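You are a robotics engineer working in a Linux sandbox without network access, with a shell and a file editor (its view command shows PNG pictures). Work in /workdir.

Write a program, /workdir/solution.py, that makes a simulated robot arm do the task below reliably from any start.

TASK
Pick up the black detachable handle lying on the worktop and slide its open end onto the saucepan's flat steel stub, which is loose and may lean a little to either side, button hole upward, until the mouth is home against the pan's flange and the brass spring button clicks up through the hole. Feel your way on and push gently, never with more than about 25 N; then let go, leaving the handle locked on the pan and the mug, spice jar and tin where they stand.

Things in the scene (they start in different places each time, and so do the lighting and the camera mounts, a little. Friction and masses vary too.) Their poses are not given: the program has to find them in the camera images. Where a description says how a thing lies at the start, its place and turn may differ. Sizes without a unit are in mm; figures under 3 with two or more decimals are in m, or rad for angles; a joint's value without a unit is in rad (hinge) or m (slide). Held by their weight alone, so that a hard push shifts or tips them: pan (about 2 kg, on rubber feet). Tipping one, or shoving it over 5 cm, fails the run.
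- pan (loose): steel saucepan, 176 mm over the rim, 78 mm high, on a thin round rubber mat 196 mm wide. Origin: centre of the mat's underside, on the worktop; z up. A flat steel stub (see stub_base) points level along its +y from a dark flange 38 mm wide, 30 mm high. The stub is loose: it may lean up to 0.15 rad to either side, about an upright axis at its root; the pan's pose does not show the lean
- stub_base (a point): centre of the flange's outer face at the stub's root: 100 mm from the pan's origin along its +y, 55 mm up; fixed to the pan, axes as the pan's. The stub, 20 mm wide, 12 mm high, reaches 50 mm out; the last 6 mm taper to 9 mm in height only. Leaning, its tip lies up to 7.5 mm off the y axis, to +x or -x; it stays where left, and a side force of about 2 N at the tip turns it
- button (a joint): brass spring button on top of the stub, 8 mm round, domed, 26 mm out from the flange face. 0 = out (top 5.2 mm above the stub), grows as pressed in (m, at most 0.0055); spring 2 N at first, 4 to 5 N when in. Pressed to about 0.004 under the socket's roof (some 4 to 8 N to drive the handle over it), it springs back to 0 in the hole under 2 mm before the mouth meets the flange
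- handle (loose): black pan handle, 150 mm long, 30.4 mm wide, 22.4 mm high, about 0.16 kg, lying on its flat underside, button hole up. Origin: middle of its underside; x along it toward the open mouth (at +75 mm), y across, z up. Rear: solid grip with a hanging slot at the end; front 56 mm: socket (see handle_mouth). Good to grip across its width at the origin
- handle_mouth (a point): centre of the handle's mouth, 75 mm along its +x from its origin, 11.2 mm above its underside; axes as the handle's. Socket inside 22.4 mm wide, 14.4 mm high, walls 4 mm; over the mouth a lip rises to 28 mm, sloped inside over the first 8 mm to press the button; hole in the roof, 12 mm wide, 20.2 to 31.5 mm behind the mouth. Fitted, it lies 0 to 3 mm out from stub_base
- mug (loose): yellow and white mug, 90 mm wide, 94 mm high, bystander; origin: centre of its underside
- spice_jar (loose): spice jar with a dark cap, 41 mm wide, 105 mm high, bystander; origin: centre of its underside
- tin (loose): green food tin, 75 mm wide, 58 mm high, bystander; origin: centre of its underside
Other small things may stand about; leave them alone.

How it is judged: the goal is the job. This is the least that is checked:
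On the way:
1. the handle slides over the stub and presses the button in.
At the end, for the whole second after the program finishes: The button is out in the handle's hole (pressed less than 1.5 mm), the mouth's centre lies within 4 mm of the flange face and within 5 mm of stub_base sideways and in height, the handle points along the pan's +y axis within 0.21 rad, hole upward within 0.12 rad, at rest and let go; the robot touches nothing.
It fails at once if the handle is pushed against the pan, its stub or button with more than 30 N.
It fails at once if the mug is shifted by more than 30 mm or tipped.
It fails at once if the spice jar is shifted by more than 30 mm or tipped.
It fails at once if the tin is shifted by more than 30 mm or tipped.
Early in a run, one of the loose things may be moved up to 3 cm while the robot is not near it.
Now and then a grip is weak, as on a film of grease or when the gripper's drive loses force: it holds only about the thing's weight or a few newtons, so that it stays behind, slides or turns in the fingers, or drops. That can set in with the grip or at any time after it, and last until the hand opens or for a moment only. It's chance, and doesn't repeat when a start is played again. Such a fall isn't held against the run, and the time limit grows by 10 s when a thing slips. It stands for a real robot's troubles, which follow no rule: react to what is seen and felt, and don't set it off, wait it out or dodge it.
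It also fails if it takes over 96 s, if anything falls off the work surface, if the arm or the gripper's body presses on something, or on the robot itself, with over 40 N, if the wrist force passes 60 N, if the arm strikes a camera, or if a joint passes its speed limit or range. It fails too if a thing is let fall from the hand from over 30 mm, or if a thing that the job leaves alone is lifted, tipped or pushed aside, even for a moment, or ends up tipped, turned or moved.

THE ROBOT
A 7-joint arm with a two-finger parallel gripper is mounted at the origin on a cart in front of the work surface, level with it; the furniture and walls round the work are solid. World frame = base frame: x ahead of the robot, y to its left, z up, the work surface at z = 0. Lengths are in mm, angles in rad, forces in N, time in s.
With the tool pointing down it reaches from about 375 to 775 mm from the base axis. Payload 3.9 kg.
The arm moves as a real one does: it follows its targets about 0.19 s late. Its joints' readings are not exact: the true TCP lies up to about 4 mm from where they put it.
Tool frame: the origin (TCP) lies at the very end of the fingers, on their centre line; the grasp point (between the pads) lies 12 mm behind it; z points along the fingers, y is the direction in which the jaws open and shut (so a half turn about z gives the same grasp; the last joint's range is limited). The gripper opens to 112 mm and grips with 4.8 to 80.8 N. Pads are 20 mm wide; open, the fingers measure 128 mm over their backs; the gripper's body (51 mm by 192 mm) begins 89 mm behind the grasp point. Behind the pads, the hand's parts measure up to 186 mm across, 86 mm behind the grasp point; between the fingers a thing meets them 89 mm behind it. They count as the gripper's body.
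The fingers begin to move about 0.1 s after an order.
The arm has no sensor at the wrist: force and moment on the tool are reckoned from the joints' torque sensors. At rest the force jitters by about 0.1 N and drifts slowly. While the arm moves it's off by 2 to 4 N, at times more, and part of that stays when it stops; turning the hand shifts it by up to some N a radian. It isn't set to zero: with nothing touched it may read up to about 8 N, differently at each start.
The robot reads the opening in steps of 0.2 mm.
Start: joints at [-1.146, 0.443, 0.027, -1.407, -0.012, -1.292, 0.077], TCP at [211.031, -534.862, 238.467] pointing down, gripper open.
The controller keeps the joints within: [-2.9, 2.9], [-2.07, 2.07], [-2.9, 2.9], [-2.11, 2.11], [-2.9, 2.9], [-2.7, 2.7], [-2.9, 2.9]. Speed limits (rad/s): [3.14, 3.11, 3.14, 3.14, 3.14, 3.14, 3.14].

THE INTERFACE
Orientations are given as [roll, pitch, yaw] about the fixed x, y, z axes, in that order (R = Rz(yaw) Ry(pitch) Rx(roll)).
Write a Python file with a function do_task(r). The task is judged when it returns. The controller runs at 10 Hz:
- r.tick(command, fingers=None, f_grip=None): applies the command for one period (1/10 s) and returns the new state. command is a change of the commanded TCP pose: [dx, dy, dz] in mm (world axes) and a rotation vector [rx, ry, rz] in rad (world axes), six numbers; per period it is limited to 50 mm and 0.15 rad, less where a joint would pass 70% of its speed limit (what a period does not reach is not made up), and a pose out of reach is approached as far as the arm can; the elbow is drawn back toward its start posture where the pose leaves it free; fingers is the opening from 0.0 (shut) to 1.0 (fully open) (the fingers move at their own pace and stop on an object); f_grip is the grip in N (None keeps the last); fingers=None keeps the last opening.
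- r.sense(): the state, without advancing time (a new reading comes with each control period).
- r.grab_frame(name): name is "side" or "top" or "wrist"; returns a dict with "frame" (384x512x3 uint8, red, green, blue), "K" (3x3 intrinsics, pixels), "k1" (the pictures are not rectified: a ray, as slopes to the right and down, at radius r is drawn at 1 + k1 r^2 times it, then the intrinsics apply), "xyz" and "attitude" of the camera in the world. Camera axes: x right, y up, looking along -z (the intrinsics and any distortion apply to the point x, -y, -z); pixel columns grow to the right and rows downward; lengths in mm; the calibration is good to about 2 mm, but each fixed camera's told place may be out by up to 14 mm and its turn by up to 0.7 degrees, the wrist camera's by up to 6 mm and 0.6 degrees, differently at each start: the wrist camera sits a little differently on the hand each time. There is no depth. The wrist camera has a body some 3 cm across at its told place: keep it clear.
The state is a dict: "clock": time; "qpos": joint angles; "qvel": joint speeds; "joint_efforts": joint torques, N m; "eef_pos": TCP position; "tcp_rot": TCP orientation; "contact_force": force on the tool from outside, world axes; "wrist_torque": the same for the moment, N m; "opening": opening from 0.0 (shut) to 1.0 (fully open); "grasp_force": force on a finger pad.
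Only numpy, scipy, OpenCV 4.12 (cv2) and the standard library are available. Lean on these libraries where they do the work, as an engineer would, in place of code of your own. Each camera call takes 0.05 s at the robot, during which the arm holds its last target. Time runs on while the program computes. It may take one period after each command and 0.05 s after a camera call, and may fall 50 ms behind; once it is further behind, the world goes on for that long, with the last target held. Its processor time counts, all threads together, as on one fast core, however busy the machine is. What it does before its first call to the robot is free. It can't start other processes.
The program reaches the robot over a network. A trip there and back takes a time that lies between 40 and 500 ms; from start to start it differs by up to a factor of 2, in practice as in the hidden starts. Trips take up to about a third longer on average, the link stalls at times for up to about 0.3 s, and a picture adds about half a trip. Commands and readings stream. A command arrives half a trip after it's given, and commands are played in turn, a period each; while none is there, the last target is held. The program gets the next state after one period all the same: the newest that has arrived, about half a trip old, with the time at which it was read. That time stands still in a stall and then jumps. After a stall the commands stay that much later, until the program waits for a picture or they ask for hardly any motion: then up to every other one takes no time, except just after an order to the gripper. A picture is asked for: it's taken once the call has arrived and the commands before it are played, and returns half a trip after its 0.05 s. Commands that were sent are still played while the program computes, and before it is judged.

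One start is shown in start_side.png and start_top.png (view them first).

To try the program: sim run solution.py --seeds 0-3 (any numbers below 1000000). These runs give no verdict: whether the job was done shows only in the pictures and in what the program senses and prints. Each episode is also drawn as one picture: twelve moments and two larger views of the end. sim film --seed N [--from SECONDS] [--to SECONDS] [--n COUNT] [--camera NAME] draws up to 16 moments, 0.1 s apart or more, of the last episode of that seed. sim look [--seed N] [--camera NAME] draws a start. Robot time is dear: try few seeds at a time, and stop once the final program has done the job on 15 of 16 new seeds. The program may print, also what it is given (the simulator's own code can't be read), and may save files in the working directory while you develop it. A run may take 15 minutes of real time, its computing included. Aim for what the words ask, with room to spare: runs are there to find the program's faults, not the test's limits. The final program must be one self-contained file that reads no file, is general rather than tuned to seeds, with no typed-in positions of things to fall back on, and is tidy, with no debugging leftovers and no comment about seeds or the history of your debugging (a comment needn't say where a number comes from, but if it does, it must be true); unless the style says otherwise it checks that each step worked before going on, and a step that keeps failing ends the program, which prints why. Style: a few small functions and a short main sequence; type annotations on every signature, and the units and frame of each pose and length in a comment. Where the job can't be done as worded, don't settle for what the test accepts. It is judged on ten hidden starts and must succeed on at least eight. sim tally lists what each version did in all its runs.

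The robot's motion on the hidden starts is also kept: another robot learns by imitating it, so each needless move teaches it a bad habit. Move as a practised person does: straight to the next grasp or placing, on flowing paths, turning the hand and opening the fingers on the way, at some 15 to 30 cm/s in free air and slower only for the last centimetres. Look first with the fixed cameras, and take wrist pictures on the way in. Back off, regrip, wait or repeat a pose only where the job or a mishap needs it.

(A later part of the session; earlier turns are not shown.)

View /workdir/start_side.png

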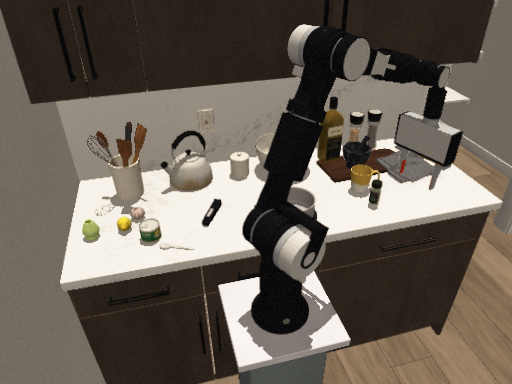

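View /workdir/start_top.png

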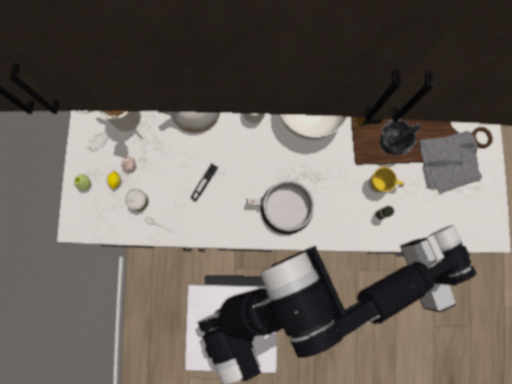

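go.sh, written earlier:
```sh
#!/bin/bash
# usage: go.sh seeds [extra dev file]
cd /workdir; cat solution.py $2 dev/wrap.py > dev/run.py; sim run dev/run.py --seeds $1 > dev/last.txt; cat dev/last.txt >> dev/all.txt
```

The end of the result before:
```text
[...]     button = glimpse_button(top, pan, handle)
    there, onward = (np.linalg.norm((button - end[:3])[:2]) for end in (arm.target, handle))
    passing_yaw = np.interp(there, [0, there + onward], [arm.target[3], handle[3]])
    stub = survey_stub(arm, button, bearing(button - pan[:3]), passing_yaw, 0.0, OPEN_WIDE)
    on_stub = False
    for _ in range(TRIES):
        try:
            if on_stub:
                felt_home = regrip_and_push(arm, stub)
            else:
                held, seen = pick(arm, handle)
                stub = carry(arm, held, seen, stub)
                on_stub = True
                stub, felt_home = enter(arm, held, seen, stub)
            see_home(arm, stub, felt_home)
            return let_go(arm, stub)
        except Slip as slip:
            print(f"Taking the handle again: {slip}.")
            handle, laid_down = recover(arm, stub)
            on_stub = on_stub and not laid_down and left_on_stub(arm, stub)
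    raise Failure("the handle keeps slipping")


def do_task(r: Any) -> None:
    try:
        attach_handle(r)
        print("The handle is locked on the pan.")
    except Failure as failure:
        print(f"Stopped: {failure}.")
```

```bash
cd /workdir; python3 - <<'E'
s=open('solution.py').read()
def rep(a,b):
    global s
    assert s.count(a)==1,(s.count(a),a)
    s=s.replace(a,b)
def block(a,b,new):
    global s
    i=s.index(a); j=s.index(b,i); s=s[:i]+new+s[j:]
rep("def heading(yaw: float) -> Array:\n",'def heading(yaw: float) -> Array:\n    """The level unit vector at a yaw (rad)."""\n')
rep("def bearing(vector: Array) -> float:\n",'def bearing(vector: Array) -> float:\n    """The yaw (rad) of a vector."""\n')
rep("def nearest_angle(angle: float, reference: float) -> float:\n",'def nearest_angle(angle: float, reference: float) -> float:\n    """The same angle (rad), within half a turn of the reference."""\n')
rep("def turn(pose: Array) -> Rotation:\n",'def turn(pose: Array) -> Rotation:\n    """A pose\'s orientation in its parent frame."""\n')
rep("def straight_outline(edges: list[tuple[float, ...]]) -> Outline:\n",'def straight_outline(edges: list[tuple[float, ...]]) -> Outline:\n    """Points along edges (mm, in the thing\'s own frame)."""\n')
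rep("def round_outline(radius: float, angles: Array) -> Outline:\n",'def round_outline(radius: float, angles: Array) -> Outline:\n    """Points at `angles` (rad) on the edge of a dark disc (radius in mm) round the origin."""\n')
rep("def in_view(pic: Picture, pixels: Array) -> Array:\n",'def in_view(pic: Picture, pixels: Array) -> Array:\n    """Which pixels [column, row] lie well inside the picture."""\n')
rep("def in_reach(points: Array) -> Array:\n",'def in_reach(points: Array) -> Array:\n    """Which points (mm, world) the hand can reach."""\n')
rep("def stub_at(button: Array, yaw: float, axis: float) -> Stub:\n",'def stub_at(button: Array, yaw: float, axis: float) -> Stub:\n    """The stub that has its button at a point (mm, world)."""\n')
rep("    def button(self) -> Array:\n",'    def button(self) -> Array:\n        """The point (mm, world) on the stub\'s axis under the button."""\n')
rep("def empty(self) -> bool:\n",'def empty(self) -> bool:\n        """Whether the fingers have shut on nothing."""\n')
rep("def firm(self) -> bool:\n",'def firm(self) -> bool:\n        """Whether the fingers hold something with about the force ordered."""\n')
rep("grip: float | None = None) -> None:\n        for _ in range(periods)",'grip: float | None = None) -> None:\n        """Keep the target for some periods, with the fingers\' opening in mm and the grip in N."""\n        for _ in range(periods)')
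rep('''    """The level pose (world) within `half` mm of `centre` at which an outline matches best, and its score (0..1)."""''',
'''    """The level pose within `half` mm of `centre` at which an outline matches best, and its score (0..1).

    Poses and points are in the frame of the picture's camera pose; `allowed` tells where the origin may lie.
    """''')
rep("then places it without bias.","then places it.")
rep("FULL_OPENING, OPEN_WIDE, OPEN_NARROW, EMPTY = 112.0, 62.0, 48.0, 20.0","FULL_OPENING, OPEN_WIDE, OPEN_NARROW, EMPTY = 112.0, 62.0, 48.0, 20.0  # between the pads")
rep("ENTRY_DIP = 0.7  # the mouth meets the tip a little low, where its sloped lip guides it\n","ENTRY_DIP = 0.7  # the mouth passes the tip a little low, where its sloped lip guides it\nDRIFT_UP = 0.5  # the arm settles about this far above the height commanded\n")
rep("    trim = aim.copy()\n    height","    trim = aim - [0.0, DRIFT_UP]\n    height")
rep("error = aim + [0.0, 0.5] - mouth_offset","error = aim - mouth_offset")
rep("([0.0, -0.5], [0.0, -2.0], [1.2, -0.5], [-1.2, -0.5])","([0.0, 0.0], [0.0, -1.5], [1.2, 0.0], [-1.2, 0.0])")
rep("    def pose(above: float) -> Array:\n","    def pose(above: float) -> Array:  # hand pose (world), `above` mm over the height for entering\n")
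rep("    def command(gap: float) -> None:\n","    def command(gap: float) -> None:  # one period toward a gap in mm\n")
rep("locked(pic, handle, 1.5)","locked(pic, handle, 1.3)")
block("def find_stub","    arc = round_outline",'''def find_stub(pic: Picture, button_guess: Array, axis_guess: float, slack: float) -> Stub | None:
    """The stub and the pan's axis, from a wrist picture that shows the button within `slack` mm of a guess (world)."""
    button = find_button(pic, button_guess, slack)
    if button is None:
        return None
    root, yaw, _ = stub_at(button, stub_direction(pic, button, axis_guess, 0.9 * slack / ROOT_OUT), axis_guess)
''')
rep("for z in (SURVEY_Z, SURVEY_Z + 60):","for z, slack in ((SURVEY_Z, 60.0), (SURVEY_Z + 60, 130.0)):")
rep("find_stub(arm.look(), button, axis)","find_stub(arm.look(), button, axis, slack)")
rep("stub_direction(pic, button, axis_guess, 0.9 * slack / ROOT_OUT)","stub_direction(pic, button, axis_guess, slack / (ROOT_OUT + BUTTON_OUT))")
block("    if button is None:\n        return None\n    sighted = stub_at","def carry",'''    return None if button is None else stub_at(button, stub_direction(pic, button, stub.yaw, 0.2), stub.axis)


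''')
rep("        # A pan that has only shifted","        if sighted: print('  sight', sighted.root - stub.root, sighted.yaw - stub.yaw)  # DEV\n        # A pan that has only shifted")
rep('''        if arm.firm:
            depth''','''        if arm.firm:
            print('  resid', arm.pose - arm.target)  # DEV
            arm.resync()
            depth''')
rep('''    def hold(self''','''    def resync(self) -> None:
        """At rest, take the reading as the target if the controller has cut a command short."""
        if (np.abs(self.pose - self.target) > [2.5, 2.5, 2.5, 0.015, 0.015]).any():
            self.target = self.pose

    def hold(self''')
block("def attach_handle","    on_stub = False",'''def look_around(arm: Arm, top: Picture) -> tuple[Array, Stub]:
    """The handle's rough pose (world) from the top picture, and the stub as measured on the way to the handle."""
    handle, pan = survey_scene(top)
    button = glimpse_button(top, pan, handle)
    there, onward = (np.linalg.norm((button - end[:3])[:2]) for end in (arm.target, handle))
    passing_yaw = np.interp(there, [0, there + onward], [arm.target[3], handle[3]])
    return handle, survey_stub(arm, button, bearing(button - pan[:3]), passing_yaw, 0.0, OPEN_WIDE)


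def attach_handle(arm: Arm, handle: Array, stub: Stub) -> None:
    """Pick up the handle near its guessed pose (world), slide it home and let go, starting over after a slip."""
''')
rep("        attach_handle(r)\n","        top = r.grab_frame(\"top\")\n        arm = Arm(r)\n        handle, stub = look_around(arm, top)\n        attach_handle(arm, handle, stub)\n")
open('dev/src.py','w').write(s)
E
cat > dev/build.sh <<'E'
cd /workdir; grep -v "# DEV" dev/src.py > solution.py
E
sh dev/build.sh; sed -i 's/cat solution.py/cat dev\/src.py/' dev/go.sh; awk 'length>120{print FILENAME":"FNR": "length}' solution.py; dev/go.sh 15-20; python3 dev/sum.py | grep -vE "mount|button|saved"
```

```text
solution.py:339: 126
solution.py:473: 122
solution.py:739: 121
seed 15: ran (22.82 s, 0.32 s of it while the program computed)
  peaks (forces smoothed over 0.04 s; joint_speed as a share of its limit): {'wrist_N': 8.29, 'joint_speed': 0.38}
      top [467.5   148.      0.      0.175   0.   ] 0.66 [ 455.5 -128.     0.     0.     0. ] 0.67
      stub [469.165 -32.145  55.   ] 1.473 1.435 0.97 100.9
      handle [453.069 119.522  -0.65    0.159   0.   ] 0.84 0.4 1.0
      handle [451.766 117.968   1.922   0.153   0.   ] 0.83 1.0 1.0
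      held [ 0.65  -0.263 -7.343 -0.002 -0.008] 1.0 [75.562 -0.402  4.428]
    The grip is weak: taking a new one.
      held [ 0.847 -0.268 -7.438 -0.002  0.   ] 1.0 [75.851 -0.425  3.729]
      resid [ 0.145 -0.329  0.631 -0.    -0.001]
      held [ 0.769 -0.305 -7.729 -0.002 -0.001] 1.0 [75.755 -0.479  3.562]
      sight [ 2.725 -0.117  0.   ] -0.008579564567406495
       LINE ticks 2
       PUSH t=14.3-19.4 gap 53.5->-0.3 entry side/rise -0.13 -0.79 Fmin [-4.8 -2.1  0. ] Fmax [2.1 2.1 6.3] trim [-0.  -0.2]
      onstub [481.761  41.678  44.974  -1.706   0.026] 0.99 [-0.671 -0.219 -0.781]
      locked [-0.318 -0.292  6.098]
      onstub [481.751  41.524  41.677  -1.704  -0.044] 1.0 [ 0.001 -0.028  1.133]
      locked [ 0.147 -0.303  5.999]
    The handle is locked on the pan.
seed 16: ran (18.43 s, 0.29 s of it while the program computed)
  peaks (forces smoothed over 0.04 s; joint_speed as a share of its limit): {'wrist_N': 10.14, 'joint_speed': 0.19}
      top [487.5   180.      0.      5.236   0.   ] 0.7 [ 475.5 -356.     0.     0.     0. ] 0.77
      stub [ 485.813 -234.539   55.   ] 1.598 1.549 0.98 100.3
      handle [495.455 230.245  -0.072   5.302   0.   ] 0.61 0.76 0.71
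      held [-1.847 -0.217 -6.739  0.001  0.007] 0.99 [73.23  -0.133  3.934]
      resid [ 0.255 -0.474  1.031  0.001 -0.002]
      held [-1.819 -0.23  -6.71   0.001  0.007] 1.0 [73.258 -0.185  3.961]
      sight [ 1.195 -0.467  0.   ] -0.006903911368464577
       LINE ticks 1
       PUSH t=10.5-15.3 gap 53.6->0.1 entry side/rise -0.76 -0.51 Fmin [-4.5 -4.7 -0.5] Fmax [2.  1.6 6.4] trim [-0.  -0.2]
      onstub [ 488.679 -160.687   44.956   -1.593   -0.002] 1.0 [-0.64   0.056  1.305]
      locked [-0.956 -0.798  4.748]
      onstub [ 488.59  -160.597   42.14    -1.593   -0.053] 1.0 [ 0.121 -0.086  2.28 ]
      locked [ 0.035 -0.718  5.097]
    The handle is locked on the pan.
seed 17: ran (21.32 s, 0.34 s of it while the program computed)
  peaks (forces smoothed over 0.04 s; joint_speed as a share of its limit): {'wrist_N': 8.78, 'joint_speed': 0.32}
      top [547.5   140.      0.      1.571   0.   ] 0.64 [ 391.5 -312.     0.     0.     0. ] 0.75
      stub [ 408.797 -220.657   55.   ] 1.474 1.555 0.96 100.8
      handle [562.196 130.274  -0.821   1.648   0.   ] 0.81 1.0 1.0
      held [-1.43   0.016 -7.85  -0.001 -0.005] 1.0 [73.512 -0.082  3.73 ]
      resid [ 0.056 -0.368  0.81   0.    -0.001]
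      held [-1.376 -0.088 -7.804 -0.002 -0.007] 1.0 [73.543 -0.221  3.926]
      sight [17.826 19.701  0.   ] 0.00540914364643319
       LINE ticks 2
       PUSH t=12.8-18.0 gap 53.6->-0.3 entry side/rise -0.23 -0.69 Fmin [-6.4 -0.8 -1.3] Fmax [1.7 4.2 4.8] trim [-0.  -0.5]
      onstub [ 426.402 -126.344   42.856   -1.588    0.011] 0.94 [-0.526 -1.471 -1.807]
      locked [-0.252  1.137  7.506]
      onstub [ 426.834 -126.752   40.71    -1.587   -0.053] 0.99 [-0.109 -0.969  0.841]
      locked [0.231 0.368 6.524]
    The handle is locked on the pan.
seed 18: ran (17.94 s, 0.39 s of it while the program computed)
  peaks (forces smoothed over 0.04 s; joint_speed as a share of its limit): {'wrist_N': 7.8, 'joint_speed': 0.18}
      top [467.5   208.      0.      5.411   0.   ] 0.72 [ 515.5 -208.     0.     0.     0. ] 0.75
      stub [ 542.002 -116.3     55.   ] 1.605 1.453 0.87 100.8
      handle [460.96  208.209   0.372   5.418   0.   ] 0.81 1.0 1.0
      held [-1.308 -0.151 -5.438 -0.002  0.003] 1.0 [73.728 -0.264  5.517]
      resid [-1.197 -1.036  0.233 -0.    -0.001]
      held [-1.271 -0.147 -5.353 -0.002  0.003] 1.0 [73.765 -0.273  5.599]
      sight [ 0.132 -1.072  0.   ] -0.005956772056951332
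       LINE ticks 1
       PUSH t=10.2-14.8 gap 53.7->0.7 entry side/rise -0.20 -0.45 Fmin [-3.4 -4.  -5.6] Fmax [1.8 0.8 3.3] trim [-0.  -0.6]
      onstub [551.852 -43.477  44.87   -1.69    0.001] 0.99 [-0.487  0.867  0.982]
      locked [-0.735 -0.84   4.986]
      onstub [551.972 -43.69   43.318  -1.692  -0.055] 0.99 [0.061 0.892 3.631]
      locked [-0.077 -0.82   3.81 ]
    The handle is locked on the pan.
seed 19: ran (21.89 s, 0.42 s of it while the program computed)
  peaks (forces smoothed over 0.04 s; joint_speed as a share of its limit): {'wrist_N': 9.28, 'joint_speed': 0.38}
      top [551.5   232.      0.      2.094   0.   ] 0.64 [431.5 -64.    0.    0.    0. ] 0.67
      stub [406.252  17.565  55.   ] 1.392 1.448 0.99 101.2
      handle [544.64  217.401  -2.062   2.084   0.   ] 0.85 0.73 1.0
      held [-2.385 -0.176 -6.343 -0.009 -0.   ] 1.0 [72.608 -0.885  4.885]
      resid [-0.728 -0.733  0.267 -0.    -0.001]
      held [-2.488 -0.32  -6.686 -0.009 -0.002] 1.0 [72.491 -0.969  4.639]
      sight [-0.134  1.373  0.   ] -0.0019461328579459813
       LINE ticks 2
       PUSH t=12.8-18.4 gap 53.3->0.3 entry side/rise 0.01 -0.48 Fmin [-6.9 -1.  -2.3] Fmax [3.  2.9 3.6] trim [-0.  -0.6]
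      onstub [414.823  92.309  44.711  -1.69    0.012] 0.95 [-1.24  -0.068  0.036]
      locked [-0.166  0.617  5.659]
      onstub [414.802  91.579  41.285  -1.69   -0.061] 0.96 [-1.027 -0.046  2.003]
      locked [-0.041  0.89   5.583]
    The handle is locked on the pan.
seed 20: ran (18.26 s, 0.27 s of it while the program computed)
  peaks (forces smoothed over 0.04 s; joint_speed as a share of its limit): {'wrist_N': 8.02, 'joint_speed': 0.35}
      top [427.5    68.      0.      1.222   0.   ] 0.7 [ 435.5 -216.     0.     0.     0. ] 0.61
      stub [ 431.552 -101.618   55.   ] 1.593 1.612 0.91 100.4
      handle [412.262  71.845  -0.762   1.164   0.   ] 0.86 0.99 1.0
      held [-0.712 -0.034 -7.108  0.001  0.015] 1.0 [74.445  0.021  2.981]
      resid [-0.293 -0.477  0.774 -0.    -0.002]
      held [-0.628 -0.078 -7.425  0.     0.009] 1.0 [74.475 -0.043  3.066]
      sight [4.389 3.425 0.   ] -0.0003673443273812804
       LINE ticks 1
       PUSH t=10.8-15.2 gap 53.6->-0.1 entry side/rise -0.30 -0.78 Fmin [-4.4 -1.7 -1.4] Fmax [2.6 0.9 3.6] trim [ 0.  -0.5]
      onstub [433.043 -23.792  45.466  -1.531   0.038] 0.9 [-0.915  0.067 -1.205]
      locked [-0.497 -0.153  6.198]
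      onstub [432.966 -24.06   41.243  -1.528  -0.049] 0.99 [-0.176  0.216  1.068]
      locked [ 0.041 -0.198  6.199]
    The handle is locked on the pan.
6 run
```

```bash
cd /workdir; grep -E "^seed.*ran|saved" dev/last.txt | paste - - | awk '{print $2,$NF}'; cat > dev/t12.py <<'E'
import sys,glob,pickle,io,contextlib,time;sys.path.insert(0,'.')
from solution import *
np.set_printoptions(precision=2,suppress=True,linewidth=200)
o=[]
for n in sorted(glob.glob('data/r_*.pkl')):
    log,p=pickle.load(open(n,'rb'))
    if len(p)<5 or p[0][0]!='top': continue
    class R:
        i=1
        def sense(s): return p[s.i][2]
        def grab_frame(s,n): return p[s.i][1]
    r=R(); arm=Arm(r); h,_=survey_scene(p[0][1]); r.i=3 if p[3][2]['eef_pos'][2]<130 else 4; pic=arm.look()
    pose, score = search_outline(pic, LYING_HANDLE, np.r_[h[:2], 0.0], (160, 160), 3.0, np.radians(np.arange(0, 360, 7.5)))
    a, sa = fit_outline(pic, LYING_HANDLE, pose, [5, 5, 2, 0.1, 0], (7.0, 4.0, 2.5))
    t=time.process_time()
    p2,s2=search_outline(pic, LYING_HANDLE, pose[:3], (90, 90), 1.5, pose[3]+np.linspace(-.1,.1,7),lambda g:np.linalg.norm((g-pose[:3])[...,:2],axis=2)<8)
    b, sb = fit_outline(pic, LYING_HANDLE, p2, [5, 5, 2, 0.1, 0], (5.0, 3.0, 2.0))
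    print(n,round(score,2),round(sa,2),round(s2,2),round(sb,2),b-a,round(b[2],1),round(time.process_time()-t,2))
    if sa<.8:
        im=pic['frame'].copy()
        for q in project(pic,place(b,silhouette(pic,LYING_HANDLE,b).points)): cv2.circle(im,tuple(q.round().astype(int)),0,(255,0,0))
        o.append(cv2.resize(im[:310,100:412],None,fx=2,fy=2))
cv2.imwrite('m.png',np.hstack(o)[...,::-1])
E
python3 dev/t12.py
```

View /workdir/m.png

```text
15: /workdir/data/r_20020844.pkl
16: /workdir/data/r_20010593.pkl
17: /workdir/data/r_20011220.pkl
18: /workdir/data/r_20010512.pkl
19: /workdir/data/r_20037462.pkl
20: /workdir/data/r_20032651.pkl
data/r_18414300.pkl 0.88 0.98 0.9 0.98 [ 0.01 -0.   -0.08 -0.    0.  ] 0.1 0.05
data/r_18736728.pkl 0.85 1.0 0.88 1.0 [ 0.   -0.   -0.03 -0.    0.  ] -0.8 0.05
data/r_18739221.pkl 0.89 1.0 0.89 1.0 [ 0.   -0.01 -0.05  0.    0.  ] 0.3 0.05
data/r_18746697.pkl 0.82 0.96 0.85 0.96 [ 0.01 -0.03 -0.07 -0.    0.  ] 0.5 0.05
data/r_18971205.pkl 0.88 1.0 0.88 1.0 [ 0.01 -0.01 -0.04 -0.    0.  ] -1.7 0.05
data/r_18976639.pkl 0.82 0.96 0.85 0.96 [ 0.   -0.02 -0.07 -0.    0.  ] 0.5 0.05
data/r_18981172.pkl 0.88 0.99 0.9 0.98 [ 0.    0.01 -0.05 -0.    0.  ] 0.2 0.05
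data/r_18987186.pkl 0.7 0.99 0.71 0.99 [ 0.    0.01 -0.01  0.    0.  ] -1.7 0.05
data/r_19231565.pkl 0.76 0.99 0.76 0.99 [ 0.  0. -0.  0.  0.] -1.8 0.05
data/r_19232067.pkl 0.88 1.0 0.89 1.0 [ 0.   -0.01 -0.02  0.    0.  ] -2.2 0.05
data/r_19237745.pkl 0.87 0.95 0.89 0.96 [ 0.01 -0.   -0.01  0.    0.  ] 0.2 0.05
data/r_19242372.pkl 0.87 0.98 0.89 0.98 [ 0.    0.   -0.05  0.    0.  ] -0.4 0.05
data/r_19476093.pkl 0.75 0.99 0.79 0.99 [-0.01  0.01 -0.03 -0.    0.  ] -2.7 0.05
data/r_19541111.pkl 0.86 1.0 0.88 1.0 [ 0.01 -0.   -0.05 -0.    0.  ] 0.7 0.05
data/r_19595012.pkl 0.84 0.86 0.85 0.89 [0.   0.02 0.03 0.   0.  ] -2.1 0.06
data/r_19749270.pkl 0.85 0.99 0.87 0.99 [ 0.   -0.   -0.03  0.    0.  ] 0.2 0.05
data/r_19784717.pkl 0.8 0.99 0.86 0.99 [-0.01 -0.   -0.05 -0.    0.  ] 0.4 0.05
data/r_19866282.pkl 0.84 0.97 0.85 0.98 [ 0.   -0.01 -0.04 -0.    0.  ] 1.1 0.05
data/r_20010512.pkl 0.81 1.0 0.87 1.0 [-0.01  0.01 -0.02 -0.    0.  ] 0.3 0.05
data/r_20010593.pkl 0.61 0.76 0.61 0.78 [ 0.01  0.03 -0.08  0.    0.  ] -0.1 0.06
data/r_20011220.pkl 0.81 1.0 0.87 1.0 [ 0.   -0.   -0.03  0.    0.  ] -0.9 0.05
data/r_20020844.pkl 0.84 0.42 0.82 0.65 [0.04 0.19 0.24 0.   0.  ] -0.4 0.06
data/r_20032651.pkl 0.86 0.98 0.86 0.98 [ 0.    0.   -0.04  0.    0.  ] -0.6 0.05
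data/r_20037462.pkl 0.85 0.73 0.86 0.79 [0.03 0.02 0.03 0.   0.  ] -1.7 0.07
```

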